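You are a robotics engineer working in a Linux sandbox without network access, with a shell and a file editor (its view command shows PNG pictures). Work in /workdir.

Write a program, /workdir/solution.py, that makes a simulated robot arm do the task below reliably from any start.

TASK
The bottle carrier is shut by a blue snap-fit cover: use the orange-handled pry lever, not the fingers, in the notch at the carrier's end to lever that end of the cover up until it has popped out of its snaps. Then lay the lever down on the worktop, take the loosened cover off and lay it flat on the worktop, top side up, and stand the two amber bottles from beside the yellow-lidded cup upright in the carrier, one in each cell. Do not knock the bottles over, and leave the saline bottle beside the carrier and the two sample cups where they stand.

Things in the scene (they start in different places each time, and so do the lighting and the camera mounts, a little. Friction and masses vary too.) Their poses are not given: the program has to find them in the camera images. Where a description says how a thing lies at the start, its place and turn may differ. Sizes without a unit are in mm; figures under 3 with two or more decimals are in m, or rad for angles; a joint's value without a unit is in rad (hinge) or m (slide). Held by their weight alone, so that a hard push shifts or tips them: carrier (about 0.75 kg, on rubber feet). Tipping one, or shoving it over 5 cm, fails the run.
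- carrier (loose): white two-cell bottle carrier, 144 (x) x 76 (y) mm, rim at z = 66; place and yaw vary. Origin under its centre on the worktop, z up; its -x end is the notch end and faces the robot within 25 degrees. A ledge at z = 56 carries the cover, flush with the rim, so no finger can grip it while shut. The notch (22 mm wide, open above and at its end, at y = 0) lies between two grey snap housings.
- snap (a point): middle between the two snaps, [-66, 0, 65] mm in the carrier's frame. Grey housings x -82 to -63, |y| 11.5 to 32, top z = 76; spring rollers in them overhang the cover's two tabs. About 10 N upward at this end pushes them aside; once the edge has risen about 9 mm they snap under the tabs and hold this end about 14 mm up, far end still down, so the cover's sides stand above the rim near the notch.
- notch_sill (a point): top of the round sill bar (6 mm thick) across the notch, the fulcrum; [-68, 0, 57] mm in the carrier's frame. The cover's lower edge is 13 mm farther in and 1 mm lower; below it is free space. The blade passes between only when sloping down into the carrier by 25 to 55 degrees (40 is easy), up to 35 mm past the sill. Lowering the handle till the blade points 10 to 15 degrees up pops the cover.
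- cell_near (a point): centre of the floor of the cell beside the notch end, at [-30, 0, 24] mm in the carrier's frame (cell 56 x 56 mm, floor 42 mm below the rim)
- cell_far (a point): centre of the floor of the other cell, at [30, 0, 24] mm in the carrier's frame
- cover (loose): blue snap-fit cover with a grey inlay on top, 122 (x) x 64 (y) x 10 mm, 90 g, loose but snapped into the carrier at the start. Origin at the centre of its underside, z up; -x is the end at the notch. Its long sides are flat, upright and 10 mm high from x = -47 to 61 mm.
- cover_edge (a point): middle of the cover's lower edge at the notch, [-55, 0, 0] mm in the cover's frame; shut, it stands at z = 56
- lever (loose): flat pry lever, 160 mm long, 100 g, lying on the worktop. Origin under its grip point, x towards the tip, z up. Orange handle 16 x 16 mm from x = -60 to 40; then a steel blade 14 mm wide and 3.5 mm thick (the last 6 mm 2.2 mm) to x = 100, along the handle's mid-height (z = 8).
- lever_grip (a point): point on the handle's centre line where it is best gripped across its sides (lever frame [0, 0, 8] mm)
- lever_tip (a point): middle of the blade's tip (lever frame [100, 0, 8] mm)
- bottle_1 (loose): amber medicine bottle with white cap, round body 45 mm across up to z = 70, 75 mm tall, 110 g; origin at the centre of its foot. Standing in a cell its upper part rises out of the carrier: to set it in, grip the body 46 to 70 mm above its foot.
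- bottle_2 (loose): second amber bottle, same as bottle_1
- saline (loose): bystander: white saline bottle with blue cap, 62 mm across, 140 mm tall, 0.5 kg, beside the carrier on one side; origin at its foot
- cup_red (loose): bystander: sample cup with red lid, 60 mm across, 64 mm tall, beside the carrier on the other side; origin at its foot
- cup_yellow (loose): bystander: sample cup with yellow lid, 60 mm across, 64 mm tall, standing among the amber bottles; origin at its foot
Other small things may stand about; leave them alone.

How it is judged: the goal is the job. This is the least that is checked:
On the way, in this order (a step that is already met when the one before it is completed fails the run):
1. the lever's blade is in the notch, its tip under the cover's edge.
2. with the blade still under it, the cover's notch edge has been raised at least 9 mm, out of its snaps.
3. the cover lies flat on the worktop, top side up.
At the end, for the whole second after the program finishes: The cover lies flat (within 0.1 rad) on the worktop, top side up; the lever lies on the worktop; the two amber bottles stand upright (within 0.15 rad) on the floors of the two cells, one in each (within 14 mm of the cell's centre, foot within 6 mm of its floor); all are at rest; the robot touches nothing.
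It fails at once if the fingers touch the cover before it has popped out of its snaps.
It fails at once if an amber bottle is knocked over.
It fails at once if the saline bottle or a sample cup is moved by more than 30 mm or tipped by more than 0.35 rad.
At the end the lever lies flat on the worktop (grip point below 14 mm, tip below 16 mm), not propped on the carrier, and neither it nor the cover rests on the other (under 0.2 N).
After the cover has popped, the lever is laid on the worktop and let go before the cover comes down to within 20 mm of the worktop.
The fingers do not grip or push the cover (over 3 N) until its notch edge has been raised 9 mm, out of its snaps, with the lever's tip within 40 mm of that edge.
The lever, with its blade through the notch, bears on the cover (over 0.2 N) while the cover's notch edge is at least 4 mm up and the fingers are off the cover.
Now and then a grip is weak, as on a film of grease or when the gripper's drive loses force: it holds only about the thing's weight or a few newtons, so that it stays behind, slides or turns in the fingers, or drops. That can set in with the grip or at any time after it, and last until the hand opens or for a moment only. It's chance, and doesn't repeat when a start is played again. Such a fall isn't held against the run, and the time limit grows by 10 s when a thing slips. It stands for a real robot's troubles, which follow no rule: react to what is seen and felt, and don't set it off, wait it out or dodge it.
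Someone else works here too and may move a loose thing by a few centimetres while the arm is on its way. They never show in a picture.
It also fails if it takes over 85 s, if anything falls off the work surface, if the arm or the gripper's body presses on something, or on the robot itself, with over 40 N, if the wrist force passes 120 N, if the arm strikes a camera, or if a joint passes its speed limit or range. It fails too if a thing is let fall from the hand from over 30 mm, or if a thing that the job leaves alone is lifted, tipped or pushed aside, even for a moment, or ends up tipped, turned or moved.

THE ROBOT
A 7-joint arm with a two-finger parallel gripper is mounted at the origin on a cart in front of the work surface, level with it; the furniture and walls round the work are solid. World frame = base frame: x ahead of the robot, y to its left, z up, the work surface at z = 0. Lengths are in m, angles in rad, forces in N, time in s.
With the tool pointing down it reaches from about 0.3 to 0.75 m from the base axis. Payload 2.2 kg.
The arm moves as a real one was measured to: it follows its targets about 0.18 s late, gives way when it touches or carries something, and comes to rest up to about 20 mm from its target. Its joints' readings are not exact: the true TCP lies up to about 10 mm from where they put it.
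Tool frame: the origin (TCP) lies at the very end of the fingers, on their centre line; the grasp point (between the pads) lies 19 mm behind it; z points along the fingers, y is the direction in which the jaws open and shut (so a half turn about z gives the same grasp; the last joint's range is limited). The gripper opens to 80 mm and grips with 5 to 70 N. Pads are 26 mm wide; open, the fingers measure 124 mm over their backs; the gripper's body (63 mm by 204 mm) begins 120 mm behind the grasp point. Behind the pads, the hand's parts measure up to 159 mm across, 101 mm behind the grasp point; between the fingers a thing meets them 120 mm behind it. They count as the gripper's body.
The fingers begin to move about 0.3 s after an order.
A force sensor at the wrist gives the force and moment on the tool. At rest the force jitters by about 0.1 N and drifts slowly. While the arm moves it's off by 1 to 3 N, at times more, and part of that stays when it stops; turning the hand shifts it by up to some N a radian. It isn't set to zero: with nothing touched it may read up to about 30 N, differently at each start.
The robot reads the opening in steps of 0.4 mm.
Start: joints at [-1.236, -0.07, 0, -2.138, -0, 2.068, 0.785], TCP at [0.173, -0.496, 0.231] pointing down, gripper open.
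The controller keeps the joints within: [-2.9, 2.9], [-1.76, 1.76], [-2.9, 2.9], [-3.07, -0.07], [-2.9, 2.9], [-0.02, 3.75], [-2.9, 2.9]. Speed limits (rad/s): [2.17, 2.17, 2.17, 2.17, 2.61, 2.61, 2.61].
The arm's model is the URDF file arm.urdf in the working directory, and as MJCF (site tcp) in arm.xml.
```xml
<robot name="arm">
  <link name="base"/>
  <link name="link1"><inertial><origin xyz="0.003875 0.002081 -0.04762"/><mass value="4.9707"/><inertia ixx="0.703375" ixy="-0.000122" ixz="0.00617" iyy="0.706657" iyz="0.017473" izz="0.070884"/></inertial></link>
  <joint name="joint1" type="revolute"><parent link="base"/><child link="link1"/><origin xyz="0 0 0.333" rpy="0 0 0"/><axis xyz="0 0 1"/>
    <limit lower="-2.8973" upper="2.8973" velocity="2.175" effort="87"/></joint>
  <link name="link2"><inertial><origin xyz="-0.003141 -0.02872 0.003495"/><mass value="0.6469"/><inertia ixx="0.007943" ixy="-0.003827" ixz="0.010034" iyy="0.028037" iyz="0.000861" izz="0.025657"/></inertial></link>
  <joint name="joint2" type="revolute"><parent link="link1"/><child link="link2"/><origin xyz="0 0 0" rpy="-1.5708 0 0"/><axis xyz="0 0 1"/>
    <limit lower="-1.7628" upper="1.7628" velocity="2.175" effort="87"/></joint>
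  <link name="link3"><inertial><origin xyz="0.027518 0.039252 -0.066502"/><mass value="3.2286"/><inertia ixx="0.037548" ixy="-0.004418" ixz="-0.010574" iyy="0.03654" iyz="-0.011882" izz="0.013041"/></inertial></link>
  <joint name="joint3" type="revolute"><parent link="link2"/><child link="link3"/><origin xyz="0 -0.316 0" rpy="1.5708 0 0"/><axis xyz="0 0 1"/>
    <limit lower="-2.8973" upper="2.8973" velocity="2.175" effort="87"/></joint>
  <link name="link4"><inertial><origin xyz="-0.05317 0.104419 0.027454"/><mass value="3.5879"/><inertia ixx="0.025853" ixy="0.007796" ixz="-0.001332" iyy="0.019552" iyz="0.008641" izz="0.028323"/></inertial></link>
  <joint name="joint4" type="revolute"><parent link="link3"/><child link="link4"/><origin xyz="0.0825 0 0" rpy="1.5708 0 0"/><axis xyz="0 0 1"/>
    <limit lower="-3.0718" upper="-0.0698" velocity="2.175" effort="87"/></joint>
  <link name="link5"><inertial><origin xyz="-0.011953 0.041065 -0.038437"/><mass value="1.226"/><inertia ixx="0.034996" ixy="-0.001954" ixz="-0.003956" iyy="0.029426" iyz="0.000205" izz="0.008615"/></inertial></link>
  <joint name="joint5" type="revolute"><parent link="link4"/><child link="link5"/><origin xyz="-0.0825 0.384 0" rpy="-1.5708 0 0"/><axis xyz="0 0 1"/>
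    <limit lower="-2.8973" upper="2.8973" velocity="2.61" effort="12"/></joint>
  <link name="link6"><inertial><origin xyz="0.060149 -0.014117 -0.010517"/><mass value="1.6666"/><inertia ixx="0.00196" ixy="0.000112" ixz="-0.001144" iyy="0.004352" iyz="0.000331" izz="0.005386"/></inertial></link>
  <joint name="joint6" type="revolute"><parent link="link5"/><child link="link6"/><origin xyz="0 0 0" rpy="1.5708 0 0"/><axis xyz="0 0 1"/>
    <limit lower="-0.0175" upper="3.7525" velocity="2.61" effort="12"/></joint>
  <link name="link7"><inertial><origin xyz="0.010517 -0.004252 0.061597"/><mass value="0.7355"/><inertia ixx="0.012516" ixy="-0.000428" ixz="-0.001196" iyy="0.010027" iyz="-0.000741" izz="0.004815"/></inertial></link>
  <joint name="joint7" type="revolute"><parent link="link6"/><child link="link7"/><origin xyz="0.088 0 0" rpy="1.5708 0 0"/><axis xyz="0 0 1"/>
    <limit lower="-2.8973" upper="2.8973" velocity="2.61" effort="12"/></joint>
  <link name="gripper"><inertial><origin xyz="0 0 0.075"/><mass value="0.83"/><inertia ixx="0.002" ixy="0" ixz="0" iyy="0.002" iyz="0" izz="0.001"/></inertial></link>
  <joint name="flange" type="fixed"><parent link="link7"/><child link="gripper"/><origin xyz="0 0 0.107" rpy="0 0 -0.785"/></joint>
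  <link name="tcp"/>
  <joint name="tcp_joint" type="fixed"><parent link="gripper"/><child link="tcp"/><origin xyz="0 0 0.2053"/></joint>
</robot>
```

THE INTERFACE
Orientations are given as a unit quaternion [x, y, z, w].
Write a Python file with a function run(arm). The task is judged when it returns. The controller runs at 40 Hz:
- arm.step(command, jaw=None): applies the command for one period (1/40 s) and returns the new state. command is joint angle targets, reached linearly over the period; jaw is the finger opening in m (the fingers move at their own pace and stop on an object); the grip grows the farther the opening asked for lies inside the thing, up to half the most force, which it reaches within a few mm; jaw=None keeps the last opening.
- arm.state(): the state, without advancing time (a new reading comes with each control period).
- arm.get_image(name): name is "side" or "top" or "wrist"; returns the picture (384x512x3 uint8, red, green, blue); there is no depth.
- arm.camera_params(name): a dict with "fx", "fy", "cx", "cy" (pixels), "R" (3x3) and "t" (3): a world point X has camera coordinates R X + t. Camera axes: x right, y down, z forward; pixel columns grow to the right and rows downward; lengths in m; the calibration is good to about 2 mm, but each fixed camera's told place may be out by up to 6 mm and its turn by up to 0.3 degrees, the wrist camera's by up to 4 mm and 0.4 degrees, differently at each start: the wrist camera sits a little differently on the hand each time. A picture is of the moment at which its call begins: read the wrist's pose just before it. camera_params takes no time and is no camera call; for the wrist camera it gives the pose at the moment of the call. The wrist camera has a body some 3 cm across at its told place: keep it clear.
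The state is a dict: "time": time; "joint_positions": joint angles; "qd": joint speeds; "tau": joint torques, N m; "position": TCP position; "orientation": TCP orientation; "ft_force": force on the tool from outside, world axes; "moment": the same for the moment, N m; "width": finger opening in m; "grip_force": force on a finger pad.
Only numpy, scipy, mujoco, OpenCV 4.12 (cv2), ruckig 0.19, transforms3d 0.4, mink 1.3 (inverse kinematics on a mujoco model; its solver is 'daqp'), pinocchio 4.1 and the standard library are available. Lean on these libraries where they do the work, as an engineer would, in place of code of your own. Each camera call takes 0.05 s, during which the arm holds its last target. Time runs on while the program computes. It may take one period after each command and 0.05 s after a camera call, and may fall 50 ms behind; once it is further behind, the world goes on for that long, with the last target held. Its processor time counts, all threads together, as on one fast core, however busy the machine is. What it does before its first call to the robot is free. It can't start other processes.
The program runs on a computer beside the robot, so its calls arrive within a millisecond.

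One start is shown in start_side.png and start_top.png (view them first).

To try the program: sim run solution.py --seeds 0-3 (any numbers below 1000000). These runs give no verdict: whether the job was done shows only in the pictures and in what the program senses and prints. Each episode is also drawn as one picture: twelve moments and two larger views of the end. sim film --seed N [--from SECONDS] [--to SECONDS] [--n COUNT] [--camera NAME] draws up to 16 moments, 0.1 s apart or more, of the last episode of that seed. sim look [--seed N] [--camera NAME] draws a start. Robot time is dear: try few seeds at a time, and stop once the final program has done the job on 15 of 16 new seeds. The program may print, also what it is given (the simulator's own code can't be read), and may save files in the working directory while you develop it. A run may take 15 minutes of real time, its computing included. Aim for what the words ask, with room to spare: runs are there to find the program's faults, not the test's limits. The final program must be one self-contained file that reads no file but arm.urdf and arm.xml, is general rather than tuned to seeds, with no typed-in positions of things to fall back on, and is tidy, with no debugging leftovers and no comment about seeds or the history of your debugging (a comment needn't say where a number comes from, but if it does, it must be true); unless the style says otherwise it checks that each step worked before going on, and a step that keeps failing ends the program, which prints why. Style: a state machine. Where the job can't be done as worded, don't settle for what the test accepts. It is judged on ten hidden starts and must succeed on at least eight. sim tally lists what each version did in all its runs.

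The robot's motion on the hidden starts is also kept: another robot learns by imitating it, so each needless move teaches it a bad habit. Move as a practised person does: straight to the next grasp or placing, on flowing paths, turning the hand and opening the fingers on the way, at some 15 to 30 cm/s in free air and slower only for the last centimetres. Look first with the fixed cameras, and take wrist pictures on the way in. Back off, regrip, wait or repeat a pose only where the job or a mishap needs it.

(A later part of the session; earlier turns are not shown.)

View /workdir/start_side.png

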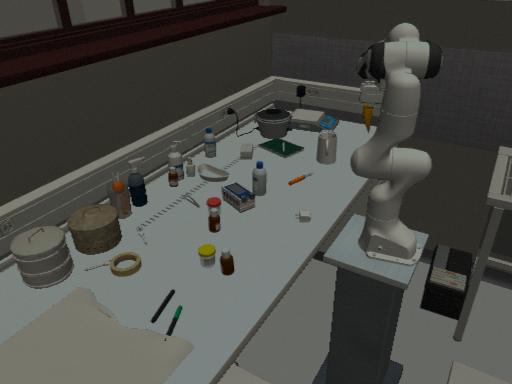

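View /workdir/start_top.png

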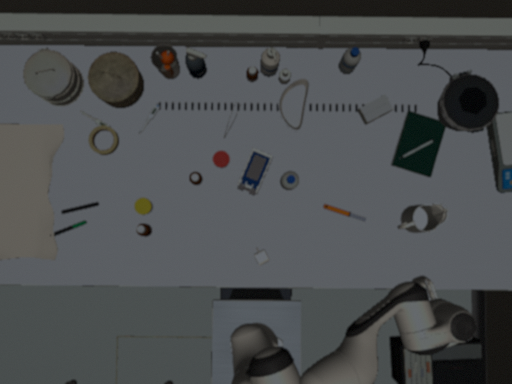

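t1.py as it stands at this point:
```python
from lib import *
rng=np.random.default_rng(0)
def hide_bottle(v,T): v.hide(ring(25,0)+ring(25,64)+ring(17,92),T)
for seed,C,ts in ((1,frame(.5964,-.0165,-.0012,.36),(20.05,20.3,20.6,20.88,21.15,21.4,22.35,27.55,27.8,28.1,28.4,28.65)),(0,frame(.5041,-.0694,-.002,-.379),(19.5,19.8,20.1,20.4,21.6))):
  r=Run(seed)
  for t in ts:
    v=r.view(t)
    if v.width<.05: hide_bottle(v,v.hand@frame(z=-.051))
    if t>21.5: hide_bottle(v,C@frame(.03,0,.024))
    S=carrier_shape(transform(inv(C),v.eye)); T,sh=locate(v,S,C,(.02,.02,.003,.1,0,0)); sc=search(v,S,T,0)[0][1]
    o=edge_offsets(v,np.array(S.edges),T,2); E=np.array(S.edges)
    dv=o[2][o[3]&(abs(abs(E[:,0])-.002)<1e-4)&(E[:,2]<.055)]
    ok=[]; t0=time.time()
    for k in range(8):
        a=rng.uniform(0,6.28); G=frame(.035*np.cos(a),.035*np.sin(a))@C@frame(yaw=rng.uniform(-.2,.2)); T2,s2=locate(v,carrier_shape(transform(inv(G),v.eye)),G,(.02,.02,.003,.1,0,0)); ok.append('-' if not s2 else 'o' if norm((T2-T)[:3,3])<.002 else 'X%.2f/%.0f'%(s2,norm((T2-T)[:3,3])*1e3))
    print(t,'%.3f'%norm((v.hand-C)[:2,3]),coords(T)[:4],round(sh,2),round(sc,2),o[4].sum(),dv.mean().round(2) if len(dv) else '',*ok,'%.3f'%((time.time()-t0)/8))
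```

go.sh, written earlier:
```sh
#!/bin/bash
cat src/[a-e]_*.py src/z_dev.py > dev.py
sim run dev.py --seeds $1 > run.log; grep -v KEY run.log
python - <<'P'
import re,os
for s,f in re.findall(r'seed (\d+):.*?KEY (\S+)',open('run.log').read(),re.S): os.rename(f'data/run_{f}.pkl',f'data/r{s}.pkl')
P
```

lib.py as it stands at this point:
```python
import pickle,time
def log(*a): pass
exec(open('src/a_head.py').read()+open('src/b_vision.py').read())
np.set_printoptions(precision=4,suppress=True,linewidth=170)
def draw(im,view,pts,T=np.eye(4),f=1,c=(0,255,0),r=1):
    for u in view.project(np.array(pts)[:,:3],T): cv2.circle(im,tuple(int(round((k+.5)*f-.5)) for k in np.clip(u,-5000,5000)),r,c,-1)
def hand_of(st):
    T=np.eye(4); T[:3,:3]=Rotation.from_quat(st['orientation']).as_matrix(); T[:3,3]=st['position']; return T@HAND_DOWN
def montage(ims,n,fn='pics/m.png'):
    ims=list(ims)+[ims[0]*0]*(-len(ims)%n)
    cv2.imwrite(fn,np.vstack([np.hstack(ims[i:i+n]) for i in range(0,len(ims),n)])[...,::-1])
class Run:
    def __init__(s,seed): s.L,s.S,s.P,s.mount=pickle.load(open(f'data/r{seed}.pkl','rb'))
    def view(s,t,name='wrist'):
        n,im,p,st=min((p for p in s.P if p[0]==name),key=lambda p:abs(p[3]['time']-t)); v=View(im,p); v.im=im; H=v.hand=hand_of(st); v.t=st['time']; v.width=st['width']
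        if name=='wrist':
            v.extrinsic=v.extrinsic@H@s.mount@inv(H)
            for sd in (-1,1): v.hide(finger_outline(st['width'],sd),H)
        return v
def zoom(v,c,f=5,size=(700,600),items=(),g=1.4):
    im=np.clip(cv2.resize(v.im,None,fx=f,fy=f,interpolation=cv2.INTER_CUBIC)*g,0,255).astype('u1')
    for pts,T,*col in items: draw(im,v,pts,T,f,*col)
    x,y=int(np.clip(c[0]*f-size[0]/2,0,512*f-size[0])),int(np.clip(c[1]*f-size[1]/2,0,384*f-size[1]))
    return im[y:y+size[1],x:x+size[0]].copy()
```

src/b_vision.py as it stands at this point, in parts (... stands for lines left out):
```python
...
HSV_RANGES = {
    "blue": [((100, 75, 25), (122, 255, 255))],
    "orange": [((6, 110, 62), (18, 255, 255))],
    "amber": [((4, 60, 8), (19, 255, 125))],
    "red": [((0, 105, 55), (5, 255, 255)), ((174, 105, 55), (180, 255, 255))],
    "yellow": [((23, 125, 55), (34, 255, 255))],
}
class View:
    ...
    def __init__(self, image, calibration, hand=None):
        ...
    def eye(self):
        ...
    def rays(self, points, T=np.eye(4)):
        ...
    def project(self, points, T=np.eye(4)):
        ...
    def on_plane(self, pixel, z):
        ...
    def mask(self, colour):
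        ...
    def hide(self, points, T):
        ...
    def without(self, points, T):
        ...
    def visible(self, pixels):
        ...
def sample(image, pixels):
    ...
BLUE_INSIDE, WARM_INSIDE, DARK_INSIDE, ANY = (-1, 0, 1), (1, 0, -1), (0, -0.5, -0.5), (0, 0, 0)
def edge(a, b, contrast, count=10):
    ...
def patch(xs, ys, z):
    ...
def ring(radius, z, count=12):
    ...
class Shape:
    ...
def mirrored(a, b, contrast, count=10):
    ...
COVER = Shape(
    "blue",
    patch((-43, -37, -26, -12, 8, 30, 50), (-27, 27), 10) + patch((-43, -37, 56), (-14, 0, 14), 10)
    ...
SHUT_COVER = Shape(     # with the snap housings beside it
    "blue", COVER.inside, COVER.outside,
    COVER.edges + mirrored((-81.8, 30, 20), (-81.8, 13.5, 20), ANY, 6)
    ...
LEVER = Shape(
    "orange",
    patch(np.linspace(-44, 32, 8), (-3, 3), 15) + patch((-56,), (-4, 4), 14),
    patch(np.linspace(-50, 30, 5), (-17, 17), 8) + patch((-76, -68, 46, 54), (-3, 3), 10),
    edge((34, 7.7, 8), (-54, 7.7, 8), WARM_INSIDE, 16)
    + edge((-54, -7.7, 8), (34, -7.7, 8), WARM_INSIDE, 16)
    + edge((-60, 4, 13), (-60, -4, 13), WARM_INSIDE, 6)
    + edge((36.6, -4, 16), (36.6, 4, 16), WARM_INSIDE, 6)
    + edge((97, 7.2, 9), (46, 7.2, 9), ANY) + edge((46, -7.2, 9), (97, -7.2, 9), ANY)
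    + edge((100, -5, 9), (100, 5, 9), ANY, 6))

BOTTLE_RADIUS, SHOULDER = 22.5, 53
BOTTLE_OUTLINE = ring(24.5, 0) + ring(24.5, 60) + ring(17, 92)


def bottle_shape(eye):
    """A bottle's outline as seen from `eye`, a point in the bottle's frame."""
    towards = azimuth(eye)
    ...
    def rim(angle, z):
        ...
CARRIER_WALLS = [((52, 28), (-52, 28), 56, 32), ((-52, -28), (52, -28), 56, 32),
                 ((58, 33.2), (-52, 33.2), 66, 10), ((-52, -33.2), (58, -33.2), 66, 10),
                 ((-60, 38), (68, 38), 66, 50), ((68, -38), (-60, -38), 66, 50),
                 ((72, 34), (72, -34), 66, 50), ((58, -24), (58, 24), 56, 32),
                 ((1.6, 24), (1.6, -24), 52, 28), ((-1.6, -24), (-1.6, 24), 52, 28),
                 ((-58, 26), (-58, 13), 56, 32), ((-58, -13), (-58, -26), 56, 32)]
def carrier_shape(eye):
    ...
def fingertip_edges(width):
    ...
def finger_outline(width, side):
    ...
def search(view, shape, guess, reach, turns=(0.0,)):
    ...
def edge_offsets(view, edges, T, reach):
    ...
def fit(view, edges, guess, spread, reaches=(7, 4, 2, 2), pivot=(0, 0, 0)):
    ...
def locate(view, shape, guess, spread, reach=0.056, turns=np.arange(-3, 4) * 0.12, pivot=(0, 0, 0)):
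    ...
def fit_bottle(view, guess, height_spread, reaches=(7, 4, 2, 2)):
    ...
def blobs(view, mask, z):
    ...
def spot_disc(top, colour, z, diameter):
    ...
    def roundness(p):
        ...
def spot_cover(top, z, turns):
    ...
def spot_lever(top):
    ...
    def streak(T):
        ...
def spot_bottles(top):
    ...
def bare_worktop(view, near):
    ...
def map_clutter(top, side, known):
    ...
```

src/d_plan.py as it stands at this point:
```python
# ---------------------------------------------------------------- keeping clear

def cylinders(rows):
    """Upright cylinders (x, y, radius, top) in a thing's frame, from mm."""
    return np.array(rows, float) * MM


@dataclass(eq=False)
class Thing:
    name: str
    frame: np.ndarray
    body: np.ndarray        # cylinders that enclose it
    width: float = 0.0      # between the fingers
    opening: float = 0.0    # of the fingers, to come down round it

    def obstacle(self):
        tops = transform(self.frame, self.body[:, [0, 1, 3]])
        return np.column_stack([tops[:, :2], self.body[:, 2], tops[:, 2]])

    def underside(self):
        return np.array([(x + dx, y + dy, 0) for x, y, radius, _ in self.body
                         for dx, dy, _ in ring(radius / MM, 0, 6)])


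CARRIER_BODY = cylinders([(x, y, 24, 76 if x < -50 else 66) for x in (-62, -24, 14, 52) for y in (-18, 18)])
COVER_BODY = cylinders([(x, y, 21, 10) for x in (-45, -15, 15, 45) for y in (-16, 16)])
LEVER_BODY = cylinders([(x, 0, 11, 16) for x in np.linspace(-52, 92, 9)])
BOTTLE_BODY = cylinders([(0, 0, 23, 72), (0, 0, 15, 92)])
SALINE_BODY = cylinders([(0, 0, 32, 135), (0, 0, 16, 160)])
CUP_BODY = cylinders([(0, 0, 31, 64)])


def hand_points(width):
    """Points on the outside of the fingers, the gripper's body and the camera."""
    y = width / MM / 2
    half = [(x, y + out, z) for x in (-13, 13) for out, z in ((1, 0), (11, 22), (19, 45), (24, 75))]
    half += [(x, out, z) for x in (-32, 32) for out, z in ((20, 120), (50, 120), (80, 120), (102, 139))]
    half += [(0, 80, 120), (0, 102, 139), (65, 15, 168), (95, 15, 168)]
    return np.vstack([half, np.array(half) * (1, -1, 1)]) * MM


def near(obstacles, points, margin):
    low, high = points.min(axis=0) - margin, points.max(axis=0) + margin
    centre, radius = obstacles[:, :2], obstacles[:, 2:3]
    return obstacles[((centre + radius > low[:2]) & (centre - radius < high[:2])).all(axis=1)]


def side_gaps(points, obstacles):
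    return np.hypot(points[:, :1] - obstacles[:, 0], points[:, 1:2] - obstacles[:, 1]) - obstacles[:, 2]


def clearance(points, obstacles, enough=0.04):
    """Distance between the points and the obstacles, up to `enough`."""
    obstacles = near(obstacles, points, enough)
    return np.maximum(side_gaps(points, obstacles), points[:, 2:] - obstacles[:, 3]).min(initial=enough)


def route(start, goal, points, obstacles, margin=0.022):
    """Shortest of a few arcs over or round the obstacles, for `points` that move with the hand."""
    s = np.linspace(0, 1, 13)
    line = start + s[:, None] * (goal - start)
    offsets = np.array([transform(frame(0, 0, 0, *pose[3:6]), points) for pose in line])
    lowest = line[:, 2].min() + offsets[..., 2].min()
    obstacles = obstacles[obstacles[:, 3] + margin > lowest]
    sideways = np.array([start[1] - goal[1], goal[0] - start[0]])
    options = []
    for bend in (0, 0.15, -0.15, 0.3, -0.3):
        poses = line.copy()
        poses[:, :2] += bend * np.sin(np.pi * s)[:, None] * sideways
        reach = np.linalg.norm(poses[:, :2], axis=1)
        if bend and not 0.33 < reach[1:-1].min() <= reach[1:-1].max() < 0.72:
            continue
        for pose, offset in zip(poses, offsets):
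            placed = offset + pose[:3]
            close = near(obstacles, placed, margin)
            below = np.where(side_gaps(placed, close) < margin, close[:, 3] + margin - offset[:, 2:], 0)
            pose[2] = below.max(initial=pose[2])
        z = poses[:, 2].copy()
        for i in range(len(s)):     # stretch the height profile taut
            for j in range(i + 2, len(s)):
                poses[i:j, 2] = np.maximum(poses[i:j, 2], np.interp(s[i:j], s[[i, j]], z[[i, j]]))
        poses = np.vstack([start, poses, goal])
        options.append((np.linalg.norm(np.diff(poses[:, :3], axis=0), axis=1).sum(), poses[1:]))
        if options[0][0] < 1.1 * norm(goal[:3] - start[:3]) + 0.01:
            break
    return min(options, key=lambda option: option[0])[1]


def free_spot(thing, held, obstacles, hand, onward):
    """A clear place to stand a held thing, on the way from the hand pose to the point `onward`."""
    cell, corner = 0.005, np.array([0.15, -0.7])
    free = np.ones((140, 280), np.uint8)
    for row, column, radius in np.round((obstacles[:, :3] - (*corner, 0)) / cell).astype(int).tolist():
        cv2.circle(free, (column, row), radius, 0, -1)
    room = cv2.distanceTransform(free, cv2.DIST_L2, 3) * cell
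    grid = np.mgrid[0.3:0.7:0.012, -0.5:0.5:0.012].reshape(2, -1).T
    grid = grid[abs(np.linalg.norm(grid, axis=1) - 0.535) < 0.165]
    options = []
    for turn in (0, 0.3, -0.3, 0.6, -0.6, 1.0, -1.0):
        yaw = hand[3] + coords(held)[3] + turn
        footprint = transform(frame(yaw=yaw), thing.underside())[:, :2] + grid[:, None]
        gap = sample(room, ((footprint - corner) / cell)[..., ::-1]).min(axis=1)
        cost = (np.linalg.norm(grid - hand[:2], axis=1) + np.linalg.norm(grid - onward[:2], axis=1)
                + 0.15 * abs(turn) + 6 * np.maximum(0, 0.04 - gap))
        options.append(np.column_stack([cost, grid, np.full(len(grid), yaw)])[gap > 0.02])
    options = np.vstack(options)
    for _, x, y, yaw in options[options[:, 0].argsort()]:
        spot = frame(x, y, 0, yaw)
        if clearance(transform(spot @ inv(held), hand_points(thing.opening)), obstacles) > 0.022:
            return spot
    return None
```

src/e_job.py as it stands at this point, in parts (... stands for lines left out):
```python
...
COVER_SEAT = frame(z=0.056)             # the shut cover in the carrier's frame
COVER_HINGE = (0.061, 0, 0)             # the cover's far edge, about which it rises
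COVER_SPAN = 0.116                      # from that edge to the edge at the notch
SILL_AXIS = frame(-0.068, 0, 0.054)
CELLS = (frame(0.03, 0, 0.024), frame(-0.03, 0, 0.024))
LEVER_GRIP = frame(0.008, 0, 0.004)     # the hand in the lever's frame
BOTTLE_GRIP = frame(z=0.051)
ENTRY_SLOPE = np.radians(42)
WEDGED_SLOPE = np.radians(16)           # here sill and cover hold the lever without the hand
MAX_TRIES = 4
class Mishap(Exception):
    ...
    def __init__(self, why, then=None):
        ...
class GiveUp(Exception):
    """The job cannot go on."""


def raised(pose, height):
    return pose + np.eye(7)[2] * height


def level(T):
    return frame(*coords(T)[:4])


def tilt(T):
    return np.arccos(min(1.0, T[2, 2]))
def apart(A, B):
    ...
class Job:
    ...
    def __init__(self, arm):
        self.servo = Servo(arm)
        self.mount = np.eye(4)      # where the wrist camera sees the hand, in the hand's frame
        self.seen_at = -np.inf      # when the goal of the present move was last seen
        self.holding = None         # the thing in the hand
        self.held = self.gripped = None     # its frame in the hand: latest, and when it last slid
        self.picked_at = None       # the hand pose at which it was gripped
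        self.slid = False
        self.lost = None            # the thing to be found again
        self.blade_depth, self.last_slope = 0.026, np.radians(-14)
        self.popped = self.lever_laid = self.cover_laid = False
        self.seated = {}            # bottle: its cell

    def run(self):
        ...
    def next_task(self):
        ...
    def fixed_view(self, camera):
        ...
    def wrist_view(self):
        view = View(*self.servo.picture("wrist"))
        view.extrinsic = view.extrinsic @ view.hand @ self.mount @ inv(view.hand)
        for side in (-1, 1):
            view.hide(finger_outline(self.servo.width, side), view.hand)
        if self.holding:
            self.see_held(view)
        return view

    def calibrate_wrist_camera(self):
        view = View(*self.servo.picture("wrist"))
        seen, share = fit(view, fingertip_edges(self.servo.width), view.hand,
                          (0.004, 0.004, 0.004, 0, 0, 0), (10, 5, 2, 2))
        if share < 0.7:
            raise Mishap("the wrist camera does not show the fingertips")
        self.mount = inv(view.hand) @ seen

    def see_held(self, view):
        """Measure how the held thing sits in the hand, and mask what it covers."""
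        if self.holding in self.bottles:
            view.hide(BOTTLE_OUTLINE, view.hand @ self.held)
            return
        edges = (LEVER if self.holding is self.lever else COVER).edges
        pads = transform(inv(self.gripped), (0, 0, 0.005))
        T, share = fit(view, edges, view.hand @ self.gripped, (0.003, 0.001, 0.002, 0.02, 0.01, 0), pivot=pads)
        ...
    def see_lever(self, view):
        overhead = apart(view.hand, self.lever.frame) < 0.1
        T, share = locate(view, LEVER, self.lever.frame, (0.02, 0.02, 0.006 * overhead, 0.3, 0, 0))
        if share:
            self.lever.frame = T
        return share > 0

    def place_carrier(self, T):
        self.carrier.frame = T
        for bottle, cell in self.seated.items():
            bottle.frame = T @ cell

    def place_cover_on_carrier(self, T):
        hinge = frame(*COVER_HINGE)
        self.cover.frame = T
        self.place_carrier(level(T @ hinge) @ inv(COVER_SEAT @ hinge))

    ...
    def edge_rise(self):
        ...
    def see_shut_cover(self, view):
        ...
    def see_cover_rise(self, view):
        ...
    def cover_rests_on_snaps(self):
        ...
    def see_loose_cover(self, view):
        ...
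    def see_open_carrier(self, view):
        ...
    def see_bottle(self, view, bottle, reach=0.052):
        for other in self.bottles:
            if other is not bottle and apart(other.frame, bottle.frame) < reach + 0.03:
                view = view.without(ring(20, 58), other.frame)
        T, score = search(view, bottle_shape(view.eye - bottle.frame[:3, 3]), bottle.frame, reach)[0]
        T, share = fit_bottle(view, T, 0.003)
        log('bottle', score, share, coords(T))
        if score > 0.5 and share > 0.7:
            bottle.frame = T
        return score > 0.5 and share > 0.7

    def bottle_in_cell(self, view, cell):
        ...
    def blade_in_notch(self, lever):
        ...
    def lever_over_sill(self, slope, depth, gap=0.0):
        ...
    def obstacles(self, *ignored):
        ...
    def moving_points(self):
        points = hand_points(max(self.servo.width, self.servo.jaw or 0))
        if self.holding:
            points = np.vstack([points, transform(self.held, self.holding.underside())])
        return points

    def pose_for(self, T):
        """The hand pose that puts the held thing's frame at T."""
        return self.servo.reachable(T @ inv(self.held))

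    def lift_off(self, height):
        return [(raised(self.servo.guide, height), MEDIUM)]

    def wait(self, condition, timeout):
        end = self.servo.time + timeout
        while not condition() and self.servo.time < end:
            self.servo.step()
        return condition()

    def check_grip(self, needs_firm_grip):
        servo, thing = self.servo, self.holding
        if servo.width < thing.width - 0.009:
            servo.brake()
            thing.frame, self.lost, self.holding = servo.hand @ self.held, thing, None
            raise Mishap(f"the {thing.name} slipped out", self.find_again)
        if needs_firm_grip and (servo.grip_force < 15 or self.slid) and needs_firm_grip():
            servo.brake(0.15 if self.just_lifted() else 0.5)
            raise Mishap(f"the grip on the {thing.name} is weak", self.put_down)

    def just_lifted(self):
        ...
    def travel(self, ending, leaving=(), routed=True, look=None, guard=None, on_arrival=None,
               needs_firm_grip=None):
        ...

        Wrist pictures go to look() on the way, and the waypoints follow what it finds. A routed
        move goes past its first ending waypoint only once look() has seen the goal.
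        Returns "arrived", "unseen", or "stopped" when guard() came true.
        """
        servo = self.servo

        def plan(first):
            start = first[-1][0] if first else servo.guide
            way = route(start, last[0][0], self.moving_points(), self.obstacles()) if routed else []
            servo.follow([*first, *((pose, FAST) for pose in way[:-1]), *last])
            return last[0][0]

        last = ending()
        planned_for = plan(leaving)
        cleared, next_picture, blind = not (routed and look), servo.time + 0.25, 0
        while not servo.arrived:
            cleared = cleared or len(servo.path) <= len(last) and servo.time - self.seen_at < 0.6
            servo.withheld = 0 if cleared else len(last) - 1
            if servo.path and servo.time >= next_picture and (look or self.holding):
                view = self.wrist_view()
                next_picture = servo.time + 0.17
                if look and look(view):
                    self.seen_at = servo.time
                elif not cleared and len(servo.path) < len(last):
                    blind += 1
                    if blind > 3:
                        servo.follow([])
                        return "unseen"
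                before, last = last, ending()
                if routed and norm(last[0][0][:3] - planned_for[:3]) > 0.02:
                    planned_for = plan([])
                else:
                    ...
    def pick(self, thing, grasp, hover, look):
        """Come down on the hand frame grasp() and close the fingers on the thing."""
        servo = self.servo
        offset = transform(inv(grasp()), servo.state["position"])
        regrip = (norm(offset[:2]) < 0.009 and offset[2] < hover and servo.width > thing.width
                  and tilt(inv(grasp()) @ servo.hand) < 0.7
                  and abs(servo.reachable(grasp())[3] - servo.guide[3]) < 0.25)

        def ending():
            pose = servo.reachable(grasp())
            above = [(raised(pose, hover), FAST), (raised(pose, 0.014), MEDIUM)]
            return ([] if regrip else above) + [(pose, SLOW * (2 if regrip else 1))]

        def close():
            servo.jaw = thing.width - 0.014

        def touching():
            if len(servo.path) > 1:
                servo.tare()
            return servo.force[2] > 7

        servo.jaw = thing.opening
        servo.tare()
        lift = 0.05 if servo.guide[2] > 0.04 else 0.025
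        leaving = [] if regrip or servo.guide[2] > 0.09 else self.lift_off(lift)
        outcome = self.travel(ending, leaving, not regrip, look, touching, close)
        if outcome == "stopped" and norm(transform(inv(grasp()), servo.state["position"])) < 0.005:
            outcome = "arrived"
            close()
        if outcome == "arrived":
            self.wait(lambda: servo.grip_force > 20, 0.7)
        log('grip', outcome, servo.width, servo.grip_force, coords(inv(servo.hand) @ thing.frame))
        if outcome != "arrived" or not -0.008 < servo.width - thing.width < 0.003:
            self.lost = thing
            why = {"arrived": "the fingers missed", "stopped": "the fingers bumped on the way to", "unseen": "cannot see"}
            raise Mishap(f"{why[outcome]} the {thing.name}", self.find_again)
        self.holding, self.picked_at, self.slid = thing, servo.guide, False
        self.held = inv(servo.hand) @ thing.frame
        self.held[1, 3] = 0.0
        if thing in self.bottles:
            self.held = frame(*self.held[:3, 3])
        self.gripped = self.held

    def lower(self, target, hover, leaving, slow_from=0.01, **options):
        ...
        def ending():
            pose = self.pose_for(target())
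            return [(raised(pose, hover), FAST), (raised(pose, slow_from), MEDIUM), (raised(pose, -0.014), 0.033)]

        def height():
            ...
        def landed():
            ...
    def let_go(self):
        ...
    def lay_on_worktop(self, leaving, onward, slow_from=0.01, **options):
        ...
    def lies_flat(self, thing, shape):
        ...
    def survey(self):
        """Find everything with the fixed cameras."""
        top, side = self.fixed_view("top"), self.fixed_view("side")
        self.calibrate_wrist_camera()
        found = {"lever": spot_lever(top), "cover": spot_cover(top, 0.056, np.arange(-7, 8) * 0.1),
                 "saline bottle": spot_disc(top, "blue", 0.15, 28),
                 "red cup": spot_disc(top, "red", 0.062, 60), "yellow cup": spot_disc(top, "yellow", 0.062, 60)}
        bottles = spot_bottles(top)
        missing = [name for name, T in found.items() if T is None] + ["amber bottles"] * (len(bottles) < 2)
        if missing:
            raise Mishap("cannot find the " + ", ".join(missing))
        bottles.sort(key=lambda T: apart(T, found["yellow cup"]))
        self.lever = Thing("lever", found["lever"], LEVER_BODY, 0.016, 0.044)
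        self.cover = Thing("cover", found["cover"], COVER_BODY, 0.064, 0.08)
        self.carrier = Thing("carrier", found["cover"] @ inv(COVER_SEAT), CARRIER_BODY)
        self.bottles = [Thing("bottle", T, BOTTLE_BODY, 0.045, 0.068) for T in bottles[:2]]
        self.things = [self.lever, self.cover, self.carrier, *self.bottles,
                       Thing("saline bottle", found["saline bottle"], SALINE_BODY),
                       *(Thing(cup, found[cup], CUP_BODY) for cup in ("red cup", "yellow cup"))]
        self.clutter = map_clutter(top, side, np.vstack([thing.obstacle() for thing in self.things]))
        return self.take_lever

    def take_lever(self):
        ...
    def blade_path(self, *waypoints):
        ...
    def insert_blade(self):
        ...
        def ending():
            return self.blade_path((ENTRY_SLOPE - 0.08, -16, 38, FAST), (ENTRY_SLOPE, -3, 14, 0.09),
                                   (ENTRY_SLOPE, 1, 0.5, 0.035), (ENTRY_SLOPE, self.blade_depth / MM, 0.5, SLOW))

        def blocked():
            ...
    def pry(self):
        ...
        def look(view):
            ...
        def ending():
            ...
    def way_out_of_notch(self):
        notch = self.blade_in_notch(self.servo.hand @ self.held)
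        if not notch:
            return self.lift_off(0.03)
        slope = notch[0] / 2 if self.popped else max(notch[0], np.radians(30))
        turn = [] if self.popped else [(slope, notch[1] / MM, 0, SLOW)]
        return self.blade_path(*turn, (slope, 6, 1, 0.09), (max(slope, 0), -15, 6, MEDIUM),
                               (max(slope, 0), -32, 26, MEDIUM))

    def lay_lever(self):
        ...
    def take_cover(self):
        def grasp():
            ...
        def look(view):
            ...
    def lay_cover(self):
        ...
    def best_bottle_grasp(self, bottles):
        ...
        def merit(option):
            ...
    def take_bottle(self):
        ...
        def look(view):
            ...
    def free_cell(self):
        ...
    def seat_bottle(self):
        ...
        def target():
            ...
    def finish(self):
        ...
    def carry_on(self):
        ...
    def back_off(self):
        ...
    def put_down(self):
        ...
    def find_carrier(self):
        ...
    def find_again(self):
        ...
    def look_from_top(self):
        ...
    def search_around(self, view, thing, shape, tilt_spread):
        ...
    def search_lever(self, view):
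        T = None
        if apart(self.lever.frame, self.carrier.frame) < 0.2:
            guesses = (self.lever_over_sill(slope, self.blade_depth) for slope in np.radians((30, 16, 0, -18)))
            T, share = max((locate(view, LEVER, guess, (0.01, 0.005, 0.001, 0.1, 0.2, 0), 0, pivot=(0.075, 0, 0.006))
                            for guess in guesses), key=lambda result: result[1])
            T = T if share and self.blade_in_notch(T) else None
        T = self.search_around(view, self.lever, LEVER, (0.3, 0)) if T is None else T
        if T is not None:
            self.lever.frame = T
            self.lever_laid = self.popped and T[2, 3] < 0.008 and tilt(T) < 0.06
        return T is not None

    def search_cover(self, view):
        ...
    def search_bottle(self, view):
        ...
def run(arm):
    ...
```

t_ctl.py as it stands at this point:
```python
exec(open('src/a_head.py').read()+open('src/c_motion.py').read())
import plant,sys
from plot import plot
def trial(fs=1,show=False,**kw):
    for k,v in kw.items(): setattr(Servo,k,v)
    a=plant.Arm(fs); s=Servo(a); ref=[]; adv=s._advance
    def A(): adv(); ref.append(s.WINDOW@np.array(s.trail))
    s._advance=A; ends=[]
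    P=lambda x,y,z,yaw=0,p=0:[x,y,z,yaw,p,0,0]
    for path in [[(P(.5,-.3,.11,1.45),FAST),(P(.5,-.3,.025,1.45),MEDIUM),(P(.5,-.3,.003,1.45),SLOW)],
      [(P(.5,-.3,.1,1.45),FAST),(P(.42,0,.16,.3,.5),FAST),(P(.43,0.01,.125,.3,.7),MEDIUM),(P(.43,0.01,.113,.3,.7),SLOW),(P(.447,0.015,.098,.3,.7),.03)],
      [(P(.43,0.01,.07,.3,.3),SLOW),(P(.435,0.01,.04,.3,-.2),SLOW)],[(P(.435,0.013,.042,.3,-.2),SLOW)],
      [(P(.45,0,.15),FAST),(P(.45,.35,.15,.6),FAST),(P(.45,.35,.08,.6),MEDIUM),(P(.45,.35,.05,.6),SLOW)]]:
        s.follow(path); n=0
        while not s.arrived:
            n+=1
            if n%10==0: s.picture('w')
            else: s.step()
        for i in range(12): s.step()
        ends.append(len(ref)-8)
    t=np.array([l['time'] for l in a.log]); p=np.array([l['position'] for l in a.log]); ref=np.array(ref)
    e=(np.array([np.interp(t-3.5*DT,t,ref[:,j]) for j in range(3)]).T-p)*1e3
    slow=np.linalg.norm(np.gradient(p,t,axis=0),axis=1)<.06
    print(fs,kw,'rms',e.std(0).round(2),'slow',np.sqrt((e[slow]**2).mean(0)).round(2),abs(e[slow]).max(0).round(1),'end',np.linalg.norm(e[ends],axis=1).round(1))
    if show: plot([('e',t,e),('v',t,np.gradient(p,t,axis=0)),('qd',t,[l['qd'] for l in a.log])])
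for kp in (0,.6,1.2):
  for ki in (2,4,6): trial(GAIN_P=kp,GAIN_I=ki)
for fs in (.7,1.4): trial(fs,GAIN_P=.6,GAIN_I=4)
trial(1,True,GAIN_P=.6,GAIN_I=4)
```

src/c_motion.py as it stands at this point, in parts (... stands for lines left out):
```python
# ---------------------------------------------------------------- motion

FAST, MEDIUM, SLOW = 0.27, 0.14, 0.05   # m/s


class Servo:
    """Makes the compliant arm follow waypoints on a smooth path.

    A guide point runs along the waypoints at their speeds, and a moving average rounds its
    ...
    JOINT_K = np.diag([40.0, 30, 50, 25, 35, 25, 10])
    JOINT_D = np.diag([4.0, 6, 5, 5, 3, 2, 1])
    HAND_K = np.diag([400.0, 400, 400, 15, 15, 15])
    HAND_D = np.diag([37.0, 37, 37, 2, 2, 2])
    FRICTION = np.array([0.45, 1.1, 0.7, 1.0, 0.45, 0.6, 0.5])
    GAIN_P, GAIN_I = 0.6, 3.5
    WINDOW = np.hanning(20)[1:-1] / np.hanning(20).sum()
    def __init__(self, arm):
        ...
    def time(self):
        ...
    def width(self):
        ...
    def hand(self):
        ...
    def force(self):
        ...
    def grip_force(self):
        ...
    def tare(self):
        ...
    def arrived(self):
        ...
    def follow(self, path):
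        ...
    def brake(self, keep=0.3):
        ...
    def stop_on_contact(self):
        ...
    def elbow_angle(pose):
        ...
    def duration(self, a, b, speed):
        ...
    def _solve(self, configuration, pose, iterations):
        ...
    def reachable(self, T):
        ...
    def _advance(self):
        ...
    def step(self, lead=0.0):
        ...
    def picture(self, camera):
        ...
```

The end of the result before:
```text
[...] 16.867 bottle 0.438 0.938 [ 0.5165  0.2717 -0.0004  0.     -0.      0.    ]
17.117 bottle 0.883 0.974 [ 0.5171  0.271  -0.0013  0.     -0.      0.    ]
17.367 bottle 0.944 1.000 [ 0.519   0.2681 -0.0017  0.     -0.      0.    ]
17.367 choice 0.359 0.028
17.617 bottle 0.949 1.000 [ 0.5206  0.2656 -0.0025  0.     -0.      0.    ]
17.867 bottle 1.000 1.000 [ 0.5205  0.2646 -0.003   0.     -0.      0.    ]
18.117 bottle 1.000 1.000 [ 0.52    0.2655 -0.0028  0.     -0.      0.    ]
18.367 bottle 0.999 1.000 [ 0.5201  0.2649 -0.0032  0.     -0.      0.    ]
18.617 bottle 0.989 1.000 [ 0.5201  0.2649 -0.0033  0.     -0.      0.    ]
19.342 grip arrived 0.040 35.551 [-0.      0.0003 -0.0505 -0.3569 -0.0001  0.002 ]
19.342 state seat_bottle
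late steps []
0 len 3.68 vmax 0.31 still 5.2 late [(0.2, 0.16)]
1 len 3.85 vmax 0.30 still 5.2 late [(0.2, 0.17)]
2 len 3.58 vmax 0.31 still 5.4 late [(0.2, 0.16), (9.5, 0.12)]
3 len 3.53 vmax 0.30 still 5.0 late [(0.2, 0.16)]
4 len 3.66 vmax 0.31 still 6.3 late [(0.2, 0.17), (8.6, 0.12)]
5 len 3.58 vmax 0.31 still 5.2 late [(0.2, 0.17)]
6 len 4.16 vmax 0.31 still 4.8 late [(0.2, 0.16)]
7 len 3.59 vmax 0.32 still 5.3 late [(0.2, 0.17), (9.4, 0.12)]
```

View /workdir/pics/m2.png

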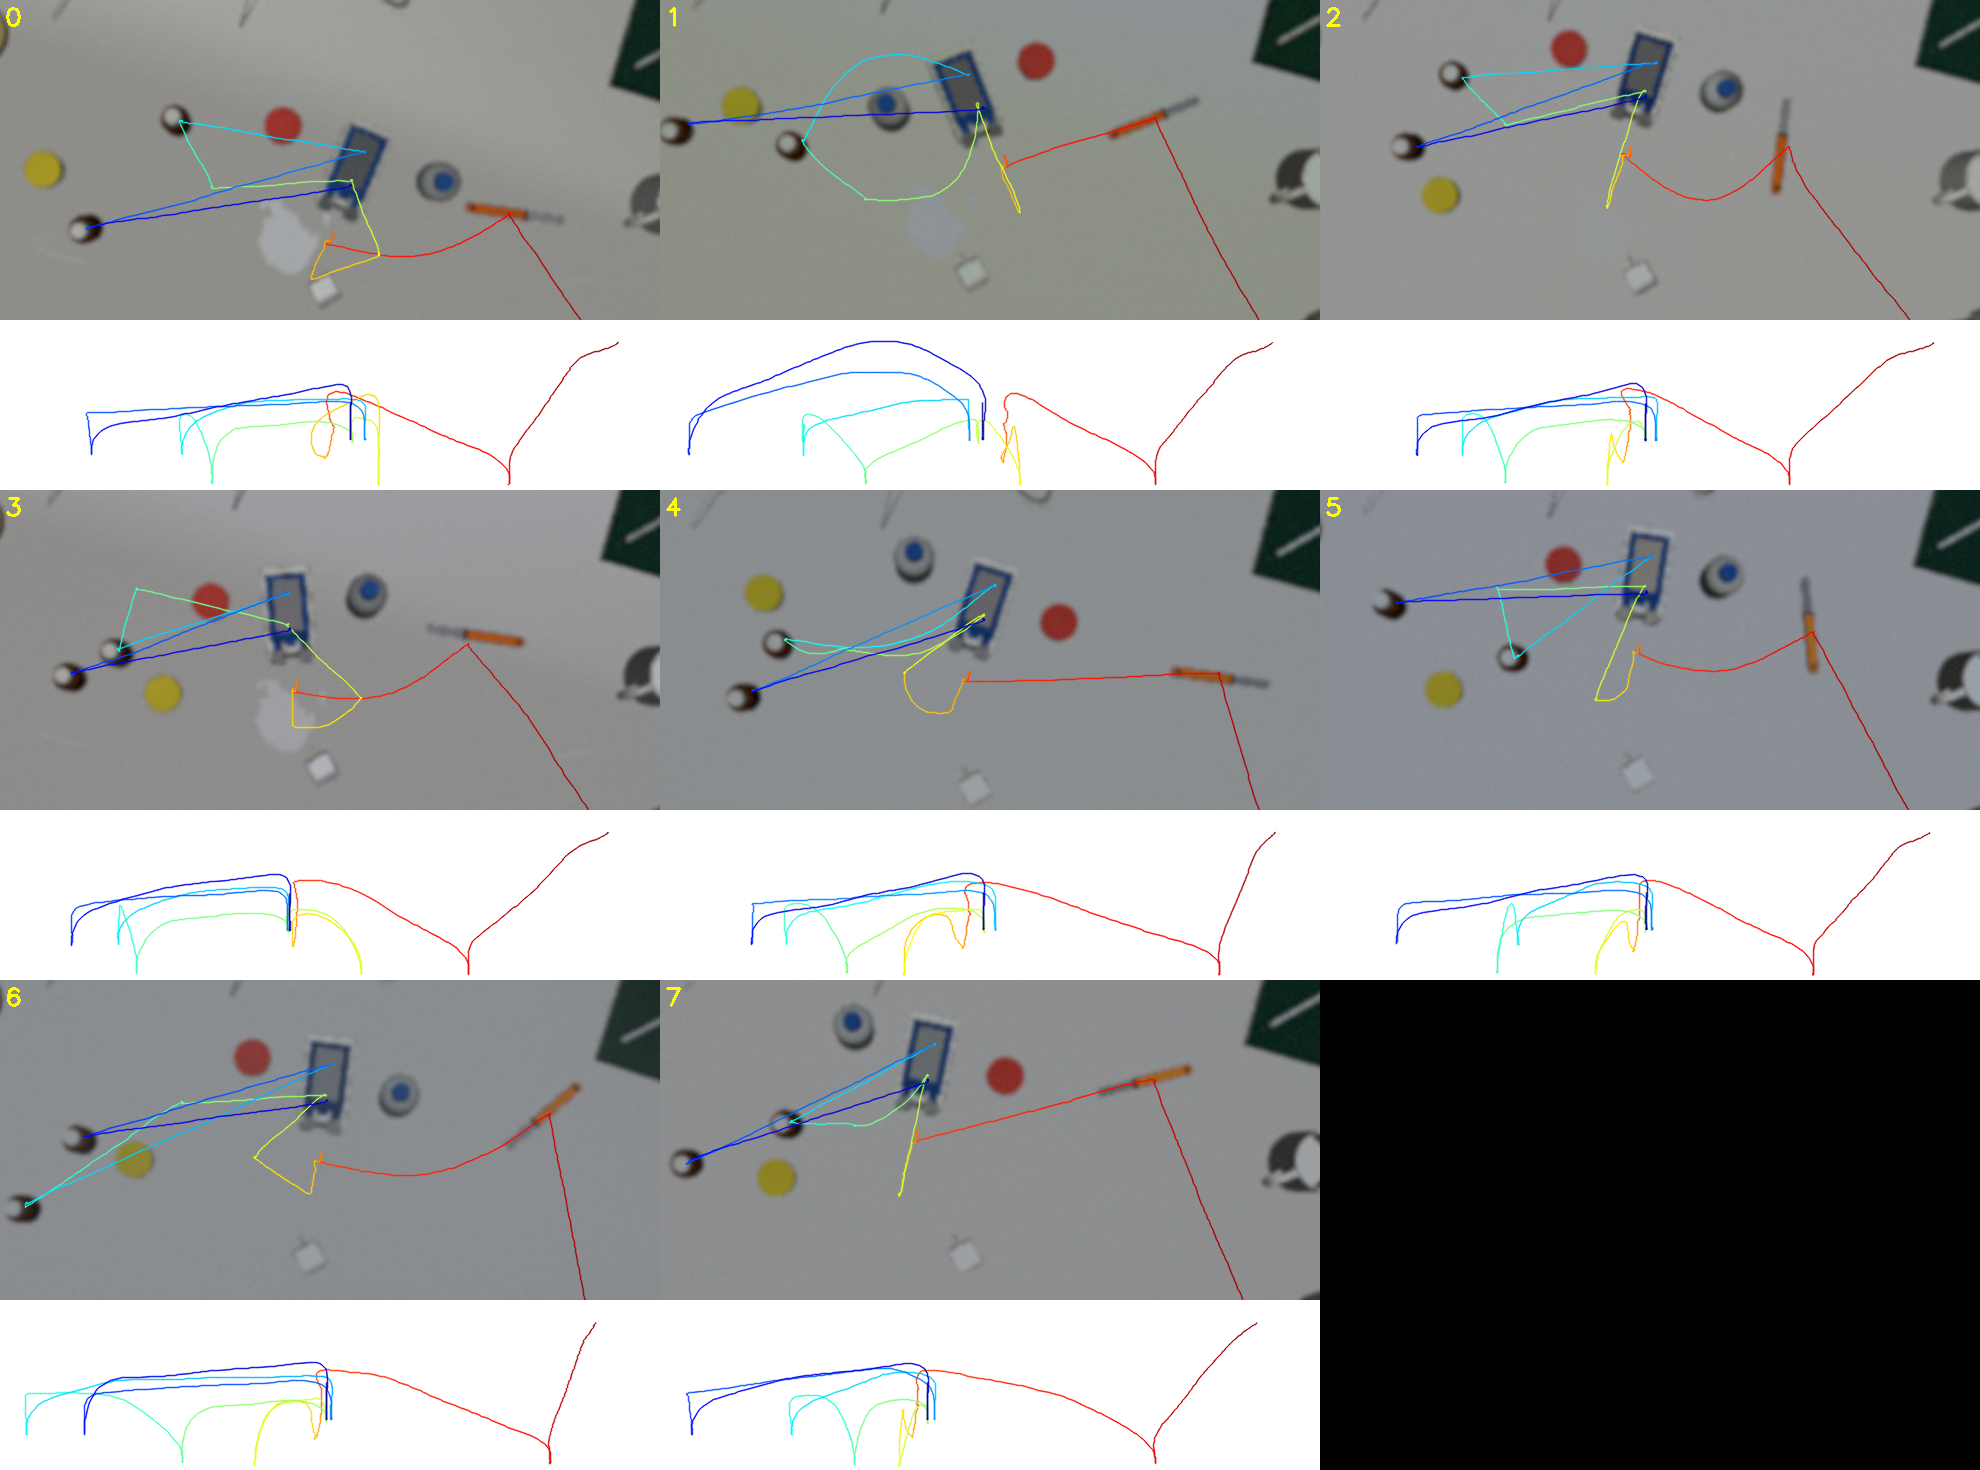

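```bash
cd /workdir; cat > t1.py <<'E'
from lib import *
for s in range(8):
    r=Run(s); top=r.view(0,'top'); out=[]
    for col in ('red','yellow'):
        T0=spot_disc(top,col,.062,60); S=Shape(col,ring(25,64,16),ring(36,64,16),[]); o=[]
        for p in r.P:
            if p[0]!='wrist': continue
            v=r.view(p[3]['time'])
            if norm(v.hand[:2,3]-T0[:2,3])<.2:
                T,sc=search(v,S,T0,.035)[0]
                if sc>.8: o.append([v.t,*((T-T0)[:2,3]*1e3)])
        o=np.array(o); out.append((col,len(o),o[0].round(1),o[:,1:].mean(0).round(0),o[:,1:].std(0).round(1)) if len(o) else (col,0))
    C=spot_cover(top,.056,np.arange(-7,8)*.1); t=[l[0] for l in r.L if l[1]=='state' and l[2]=='lay_cover'][0]
    c=[l for l in r.L if l[1]=='locate' and l[0]<t][-1][5]
    B=spot_bottles(top); bs=[]
    for l in r.L:
        if l[1]=='bottle' and l[2]>.9: last=l[4]
        if l[1]=='state' and l[2]=='seat_bottle': bs.append(min(((last[:2]-b[:2,3])*1e3 for b in B),key=norm).round(0))
    print(s,'cover',((c[:2]-C[:2,3])*1e3).round(0),'bottles',*bs,*out)
E
python t1.py
```

```text
0 cover [-1. -8.] bottles [-2. -9.] [ 3. -8.] ('red', 29, array([ 12.6,  -7. , -14. ]), array([ -3., -11.]), array([2.6, 3.1])) ('yellow', 7, array([23.4,  0. , -8.7]), array([-0., -8.]), array([1.1, 1.2]))
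1 cover [  7. -16.] bottles [  7. -19.] [ 12. -19.] ('red', 22, array([  4.3,   0. , -26.2]), array([  6., -18.]), array([1.8, 2.6])) ('yellow', 22, array([ 17.6,   7. , -15.7]), array([ 11., -18.]), array([1.9, 2.9]))
2 cover [ -2. -12.] bottles [ -5. -15.] [ -0. -13.] ('red', 31, array([ 13. ,  -5.8, -15.2]), array([ -4., -16.]), array([1.5, 3.6])) ('yellow', 2, array([ 23.9,   3.5, -14. ]), array([  4., -12.]), array([0.9, 1.8]))
3 cover [ 4. -0.] bottles [ 6. -1.] [ 6. -1.] ('red', 32, array([ 12.6,   0. , -10.5]), array([ 4., -4.]), array([1.8, 3.2])) ('yellow', 3, array([23. , 10.5,  0. ]), array([11.,  4.]), array([0. , 2.9]))
4 cover [  9. -13.] bottles [  7. -13.] [ 10. -12.] [  9. -12.] ('red', 24, array([  4.3,   0. , -22.7]), array([  8., -15.]), array([2.5, 3.2])) ('yellow', 13, array([ 16.6,   8.2, -11.7]), array([  8., -12.]), array([0.7, 2.3]))
5 cover [ 3. -9.] bottles [ 2. -8.] [  4. -10.] ('red', 30, array([ 12.7,   0. , -12.2]), array([  3., -12.]), array([1.6, 3.6])) ('yellow', 3, array([ 23.4,  14. , -10.5]), array([12., -9.]), array([1.6, 1.6]))
6 cover [ 3. -6.] bottles [ 7. -2.] [ 6. -5.] ('red', 32, array([13.6,  0. , -8.8]), array([ 2., -9.]), array([1.4, 3.3])) ('yellow', 6, array([18. ,  7. , -5.2]), array([ 8., -1.]), array([1.1, 2. ]))
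7 cover [ 4. -7.] bottles [ 5. -8.] [ 7. -7.] ('red', 22, array([ 4.5, -2.3, -9.3]), array([ 1., -8.]), array([1.5, 2.4])) ('yellow', 8, array([17.9,  7. , -7. ]), array([ 9., -3.]), array([1.2, 3.6]))
```

```bash
cd /workdir; python - <<'E'
def sub(s,a,b,n=1):
    assert s.count(a)>=1,a
    return s.replace(a,b)
s=open('src/b_vision.py').read()
s=sub(s,'BOTTLE_RADIUS, SHOULDER =','LIDS = {colour: Shape(colour, ring(25, 64, 16), ring(36, 64, 16), []) for colour in ("red", "yellow")}\n\nBOTTLE_RADIUS, SHOULDER =')
open('src/b_vision.py','w').write(s)

s=open('src/d_plan.py').read()
s=sub(s,'''    opening: float = 0.0    # of the fingers, to come down round it
''','''    opening: float = 0.0    # of the fingers, to come down round it
    sighted: bool = False   # whether its frame comes from the wrist camera

    def seen(self, T):
        self.frame, self.sighted = T, True
''')
s=sub(s,"        return np.column_stack([tops[:, :2], self.body[:, 2], tops[:, 2]])","        doubt = 0.0 if self.sighted else 0.006\n        return np.column_stack([tops[:, :2], self.body[:, 2] + doubt, tops[:, 2]])")
s=sub(s,"def route(start, goal, points, obstacles, margin=0.022):","def route(start, goal, points, obstacles, beside=0.016, above=0.022):")
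s=sub(s,'"""Shortest of a few arcs','"""The shortest and lowest of a few arcs')
s=sub(s,"obstacles[:, 3] + margin > lowest","obstacles[:, 3] + above > lowest")
s=sub(s,"near(obstacles, placed, margin)","near(obstacles, placed, beside)")
s=sub(s,"side_gaps(placed, close) < margin, close[:, 3] + margin -","side_gaps(placed, close) < beside, close[:, 3] + above -")
s=sub(s,'''        options.append((np.linalg.norm(np.diff(poses[:, :3], axis=0), axis=1).sum(), poses[1:]))
        if options[0][0] < 1.1 * norm(goal[:3] - start[:3]) + 0.01:
            break
''','''        length = np.linalg.norm(np.diff(poses[:, :3], axis=0), axis=1).sum()
        options.append((length + 0.7 * (poses[:, 2].max() - max(start[2], goal[2])), poses[1:]))
        if options[0][0] < 1.1 * norm(goal[:3] - start[:3]) + 0.02:
            break
''')
s=sub(s,"s = np.linspace(0, 1, 13)","s = np.linspace(0, 1, int(np.clip(norm(goal[:2] - start[:2]) / 0.025, 9, 19)))")
open('src/d_plan.py','w').write(s)

s=open('src/e_job.py').read()
s=sub(s,'''        if self.holding:
            self.see_held(view)
        return view
''','''        if self.holding:
            self.see_held(view)
        self.align_map(view)
        return view

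    def align_map(self, view):
        """Shift all that only the fixed cameras have seen, so that the nearest cup matches the picture."""
        colour, cup = min(self.cups.items(), key=lambda item: apart(item[1].frame, view.hand))
        if apart(cup.frame, view.hand) > 0.2:
            return
        T, score = search(view, LIDS[colour], cup.frame, 0.035)[0]
        if score > 0.8 and self.map_aligned and apart(T, cup.frame) > 0.017:
            cup.frame = T       # the cup itself has been moved
        elif score > 0.8:
            shift = T @ inv(cup.frame)
            for thing in self.things:
                thing.frame = thing.frame if thing.sighted else shift @ thing.frame
            self.clutter[:, :2] += shift[:2, 3]
            self.map_aligned = True
''')
s=sub(s,"        self.seen_at = -np.inf ","        self.map_aligned = False\n        self.seen_at = -np.inf ")
s=sub(s,"        if share:\n            self.lever.frame = T\n","        if share:\n            self.lever.seen(T)\n")
s=sub(s,"        self.carrier.frame = T\n        for bottle, cell","        self.carrier.seen(T)\n        for bottle, cell")
s=sub(s,"        hinge = frame(*COVER_HINGE)\n        self.cover.frame = T\n","        hinge = frame(*COVER_HINGE)\n        self.cover.seen(T)\n")
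s=sub(s,'''        if score > 0.5 and share > 0.7:
            bottle.frame = T
        return score > 0.5 and share > 0.7
''','''        found = score > 0.5 and share > 0.7 or score > 0.28 and share > 0.9
        if found:
            bottle.seen(T)
        return found
''')
s=sub(s,'''        self.things = [self.lever, self.cover, self.carrier, *self.bottles,
                       Thing("saline bottle", found["saline bottle"], SALINE_BODY),
                       *(Thing(cup, found[cup], CUP_BODY) for cup in ("red cup", "yellow cup"))]
''','''        self.cups = {colour: Thing("cup", found[f"{colour} cup"], CUP_BODY) for colour in LIDS}
        self.things = [self.lever, self.cover, self.carrier, *self.bottles, *self.cups.values(),
                       Thing("saline bottle", found["saline bottle"], SALINE_BODY)]
''')
# replanning only on a real jump
s=sub(s,'''                if routed and norm(last[0][0][:3] - planned_for[:3]) > 0.02:
                    planned_for = plan([])
''','''                reference = planned_for if len(servo.path) > len(last) else before[0][0]
                if routed and norm(last[0][0][:3] - reference[:3]) > 0.022:
                    planned_for = plan(leaving[len(leaving) - max(0, len(servo.path) - after_leaving):])
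''')
s=sub(s,'''        def plan(first):
            start''','''        def plan(first):
            nonlocal after_leaving
            start''')
s=sub(s,'''            servo.follow([*first, *((pose, FAST) for pose in way[:-1]), *last])
            return last[0][0]

        last = ending()
''','''            servo.follow([*first, *((pose, cruising_speed(pose, last[0][0])) for pose in way[:-1]), *last])
            after_leaving = len(servo.path) - len(first)
            return last[0][0]

        last, after_leaving = ending(), 0
''')
s=sub(s,'''def level(T):''','''def cruising_speed(pose, goal):
    return float(np.interp(norm(pose[:3] - goal[:3]), (0.01, 0.06), (APPROACH, FAST)))


def level(T):''')
s=s.replace("(raised(pose, hover), FAST)","(raised(pose, hover), APPROACH)").replace("-16, 38, FAST)","-16, 38, APPROACH)")
s=sub(s,"next_picture = servo.time + 0.17","next_picture = servo.time + (0.17 if cleared or len(servo.path) > len(last) + 2 else 0.07)")
s=sub(s,"if blind > 3:","if blind > 4:")
s=sub(s,"        if servo.width < thing.width - 0.009:\n","        if servo.width < thing.width - (0.006 if servo.grip_force < 1 else 0.0135):\n")
s=sub(s,"thing.width - 0.014\n","thing.width - 0.016\n")
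s=sub(s,"not -0.008 < servo.width - thing.width < 0.003","not (servo.grip_force > 1 and -0.011 < servo.width - thing.width < 0.003)")
s=sub(s,"(max(slope, 0), -32, 26, MEDIUM)","(max(slope, 0), -40, 8 if self.popped else 20, MEDIUM)")
s=sub(s,"(max(slope, 0), -15, 6, MEDIUM)","(max(slope, 0), -15, 5, MEDIUM)")
open('src/e_job.py','w').write(s)
s=open('src/c_motion.py').read()
s=sub(s,"FAST, MEDIUM, SLOW = 0.27, 0.14, 0.05 ","FAST, APPROACH, MEDIUM, SLOW = 0.27, 0.18, 0.14, 0.05 ")
open('src/c_motion.py','w').write(s)
E
./go.sh 11,13,15,31,51,58 2>&1 | grep -v drawn
```

```text
seed 11: stopped at 35.13 s: the program stopped with an error, or used up its computing time (35.13 s, 0.15 s of it while the program computed)
  peaks (forces smoothed over 0.04 s; joint_speed as a share of its limit): {'wrist_N': 9.92, 'joint_speed': 0.86}
  printed:
    Traceback (most recent call last):
      File "/workdir/dev.py", line 1500, in run
    OSError: [Errno 27] File too large
    7.5 s, insert_blade: the grip on the lever is weak
    Done after 35.1 s.
seed 13: ran (28.81 s, 0.28 s of it while the program computed)
  peaks (forces smoothed over 0.04 s; joint_speed as a share of its limit): {'wrist_N': 6.53, 'joint_speed': 0.4}; upsets: ['lever was moved 32 mm at 1.2 s']
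  printed:
    Done after 27.4 s.
seed 15: ran (30.02 s, 0.23 s of it while the program computed)
  peaks (forces smoothed over 0.04 s; joint_speed as a share of its limit): {'wrist_N': 8.2, 'joint_speed': 0.94}
  printed:
    Done after 28.6 s.
seed 31: ran (29.67 s, 0.1 s of it while the program computed)
  peaks (forces smoothed over 0.04 s; joint_speed as a share of its limit): {'wrist_N': 8.18, 'joint_speed': 0.82}; upsets: ['lever was moved 18 mm at 1.2 s']
  printed:
    Done after 28.4 s.
seed 51: stopped at 43.69 s: the program stopped with an error, or used up its computing time (43.69 s, 0.14 s of it while the program computed)
  peaks (forces smoothed over 0.04 s; joint_speed as a share of its limit): {'wrist_N': 7.0, 'joint_speed': 0.94}
  printed:
    Traceback (most recent call last):
      File "/workdir/dev.py", line 1500, in run
    OSError: [Errno 27] File too large
    7.4 s, pry: the grip on the lever is weak
    11.5 s, insert_blade: the grip on the lever is weak
    14.3 s, pry: the blade is not far enough under the cover
    17.7 s, insert_blade: cannot see the notch
    Done after 43.7 s.
seed 58: ran (33.66 s, 0.13 s of it while the program computed)
  peaks (forces smoothed over 0.04 s; joint_speed as a share of its limit): {'wrist_N': 11.49, 'joint_speed': 0.97}; upsets: ['lever was moved 17 mm at 1.4 s']
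  printed:
    8.6 s, pry: the grip on the lever is weak
    Done after 32.4 s.
6 run
```

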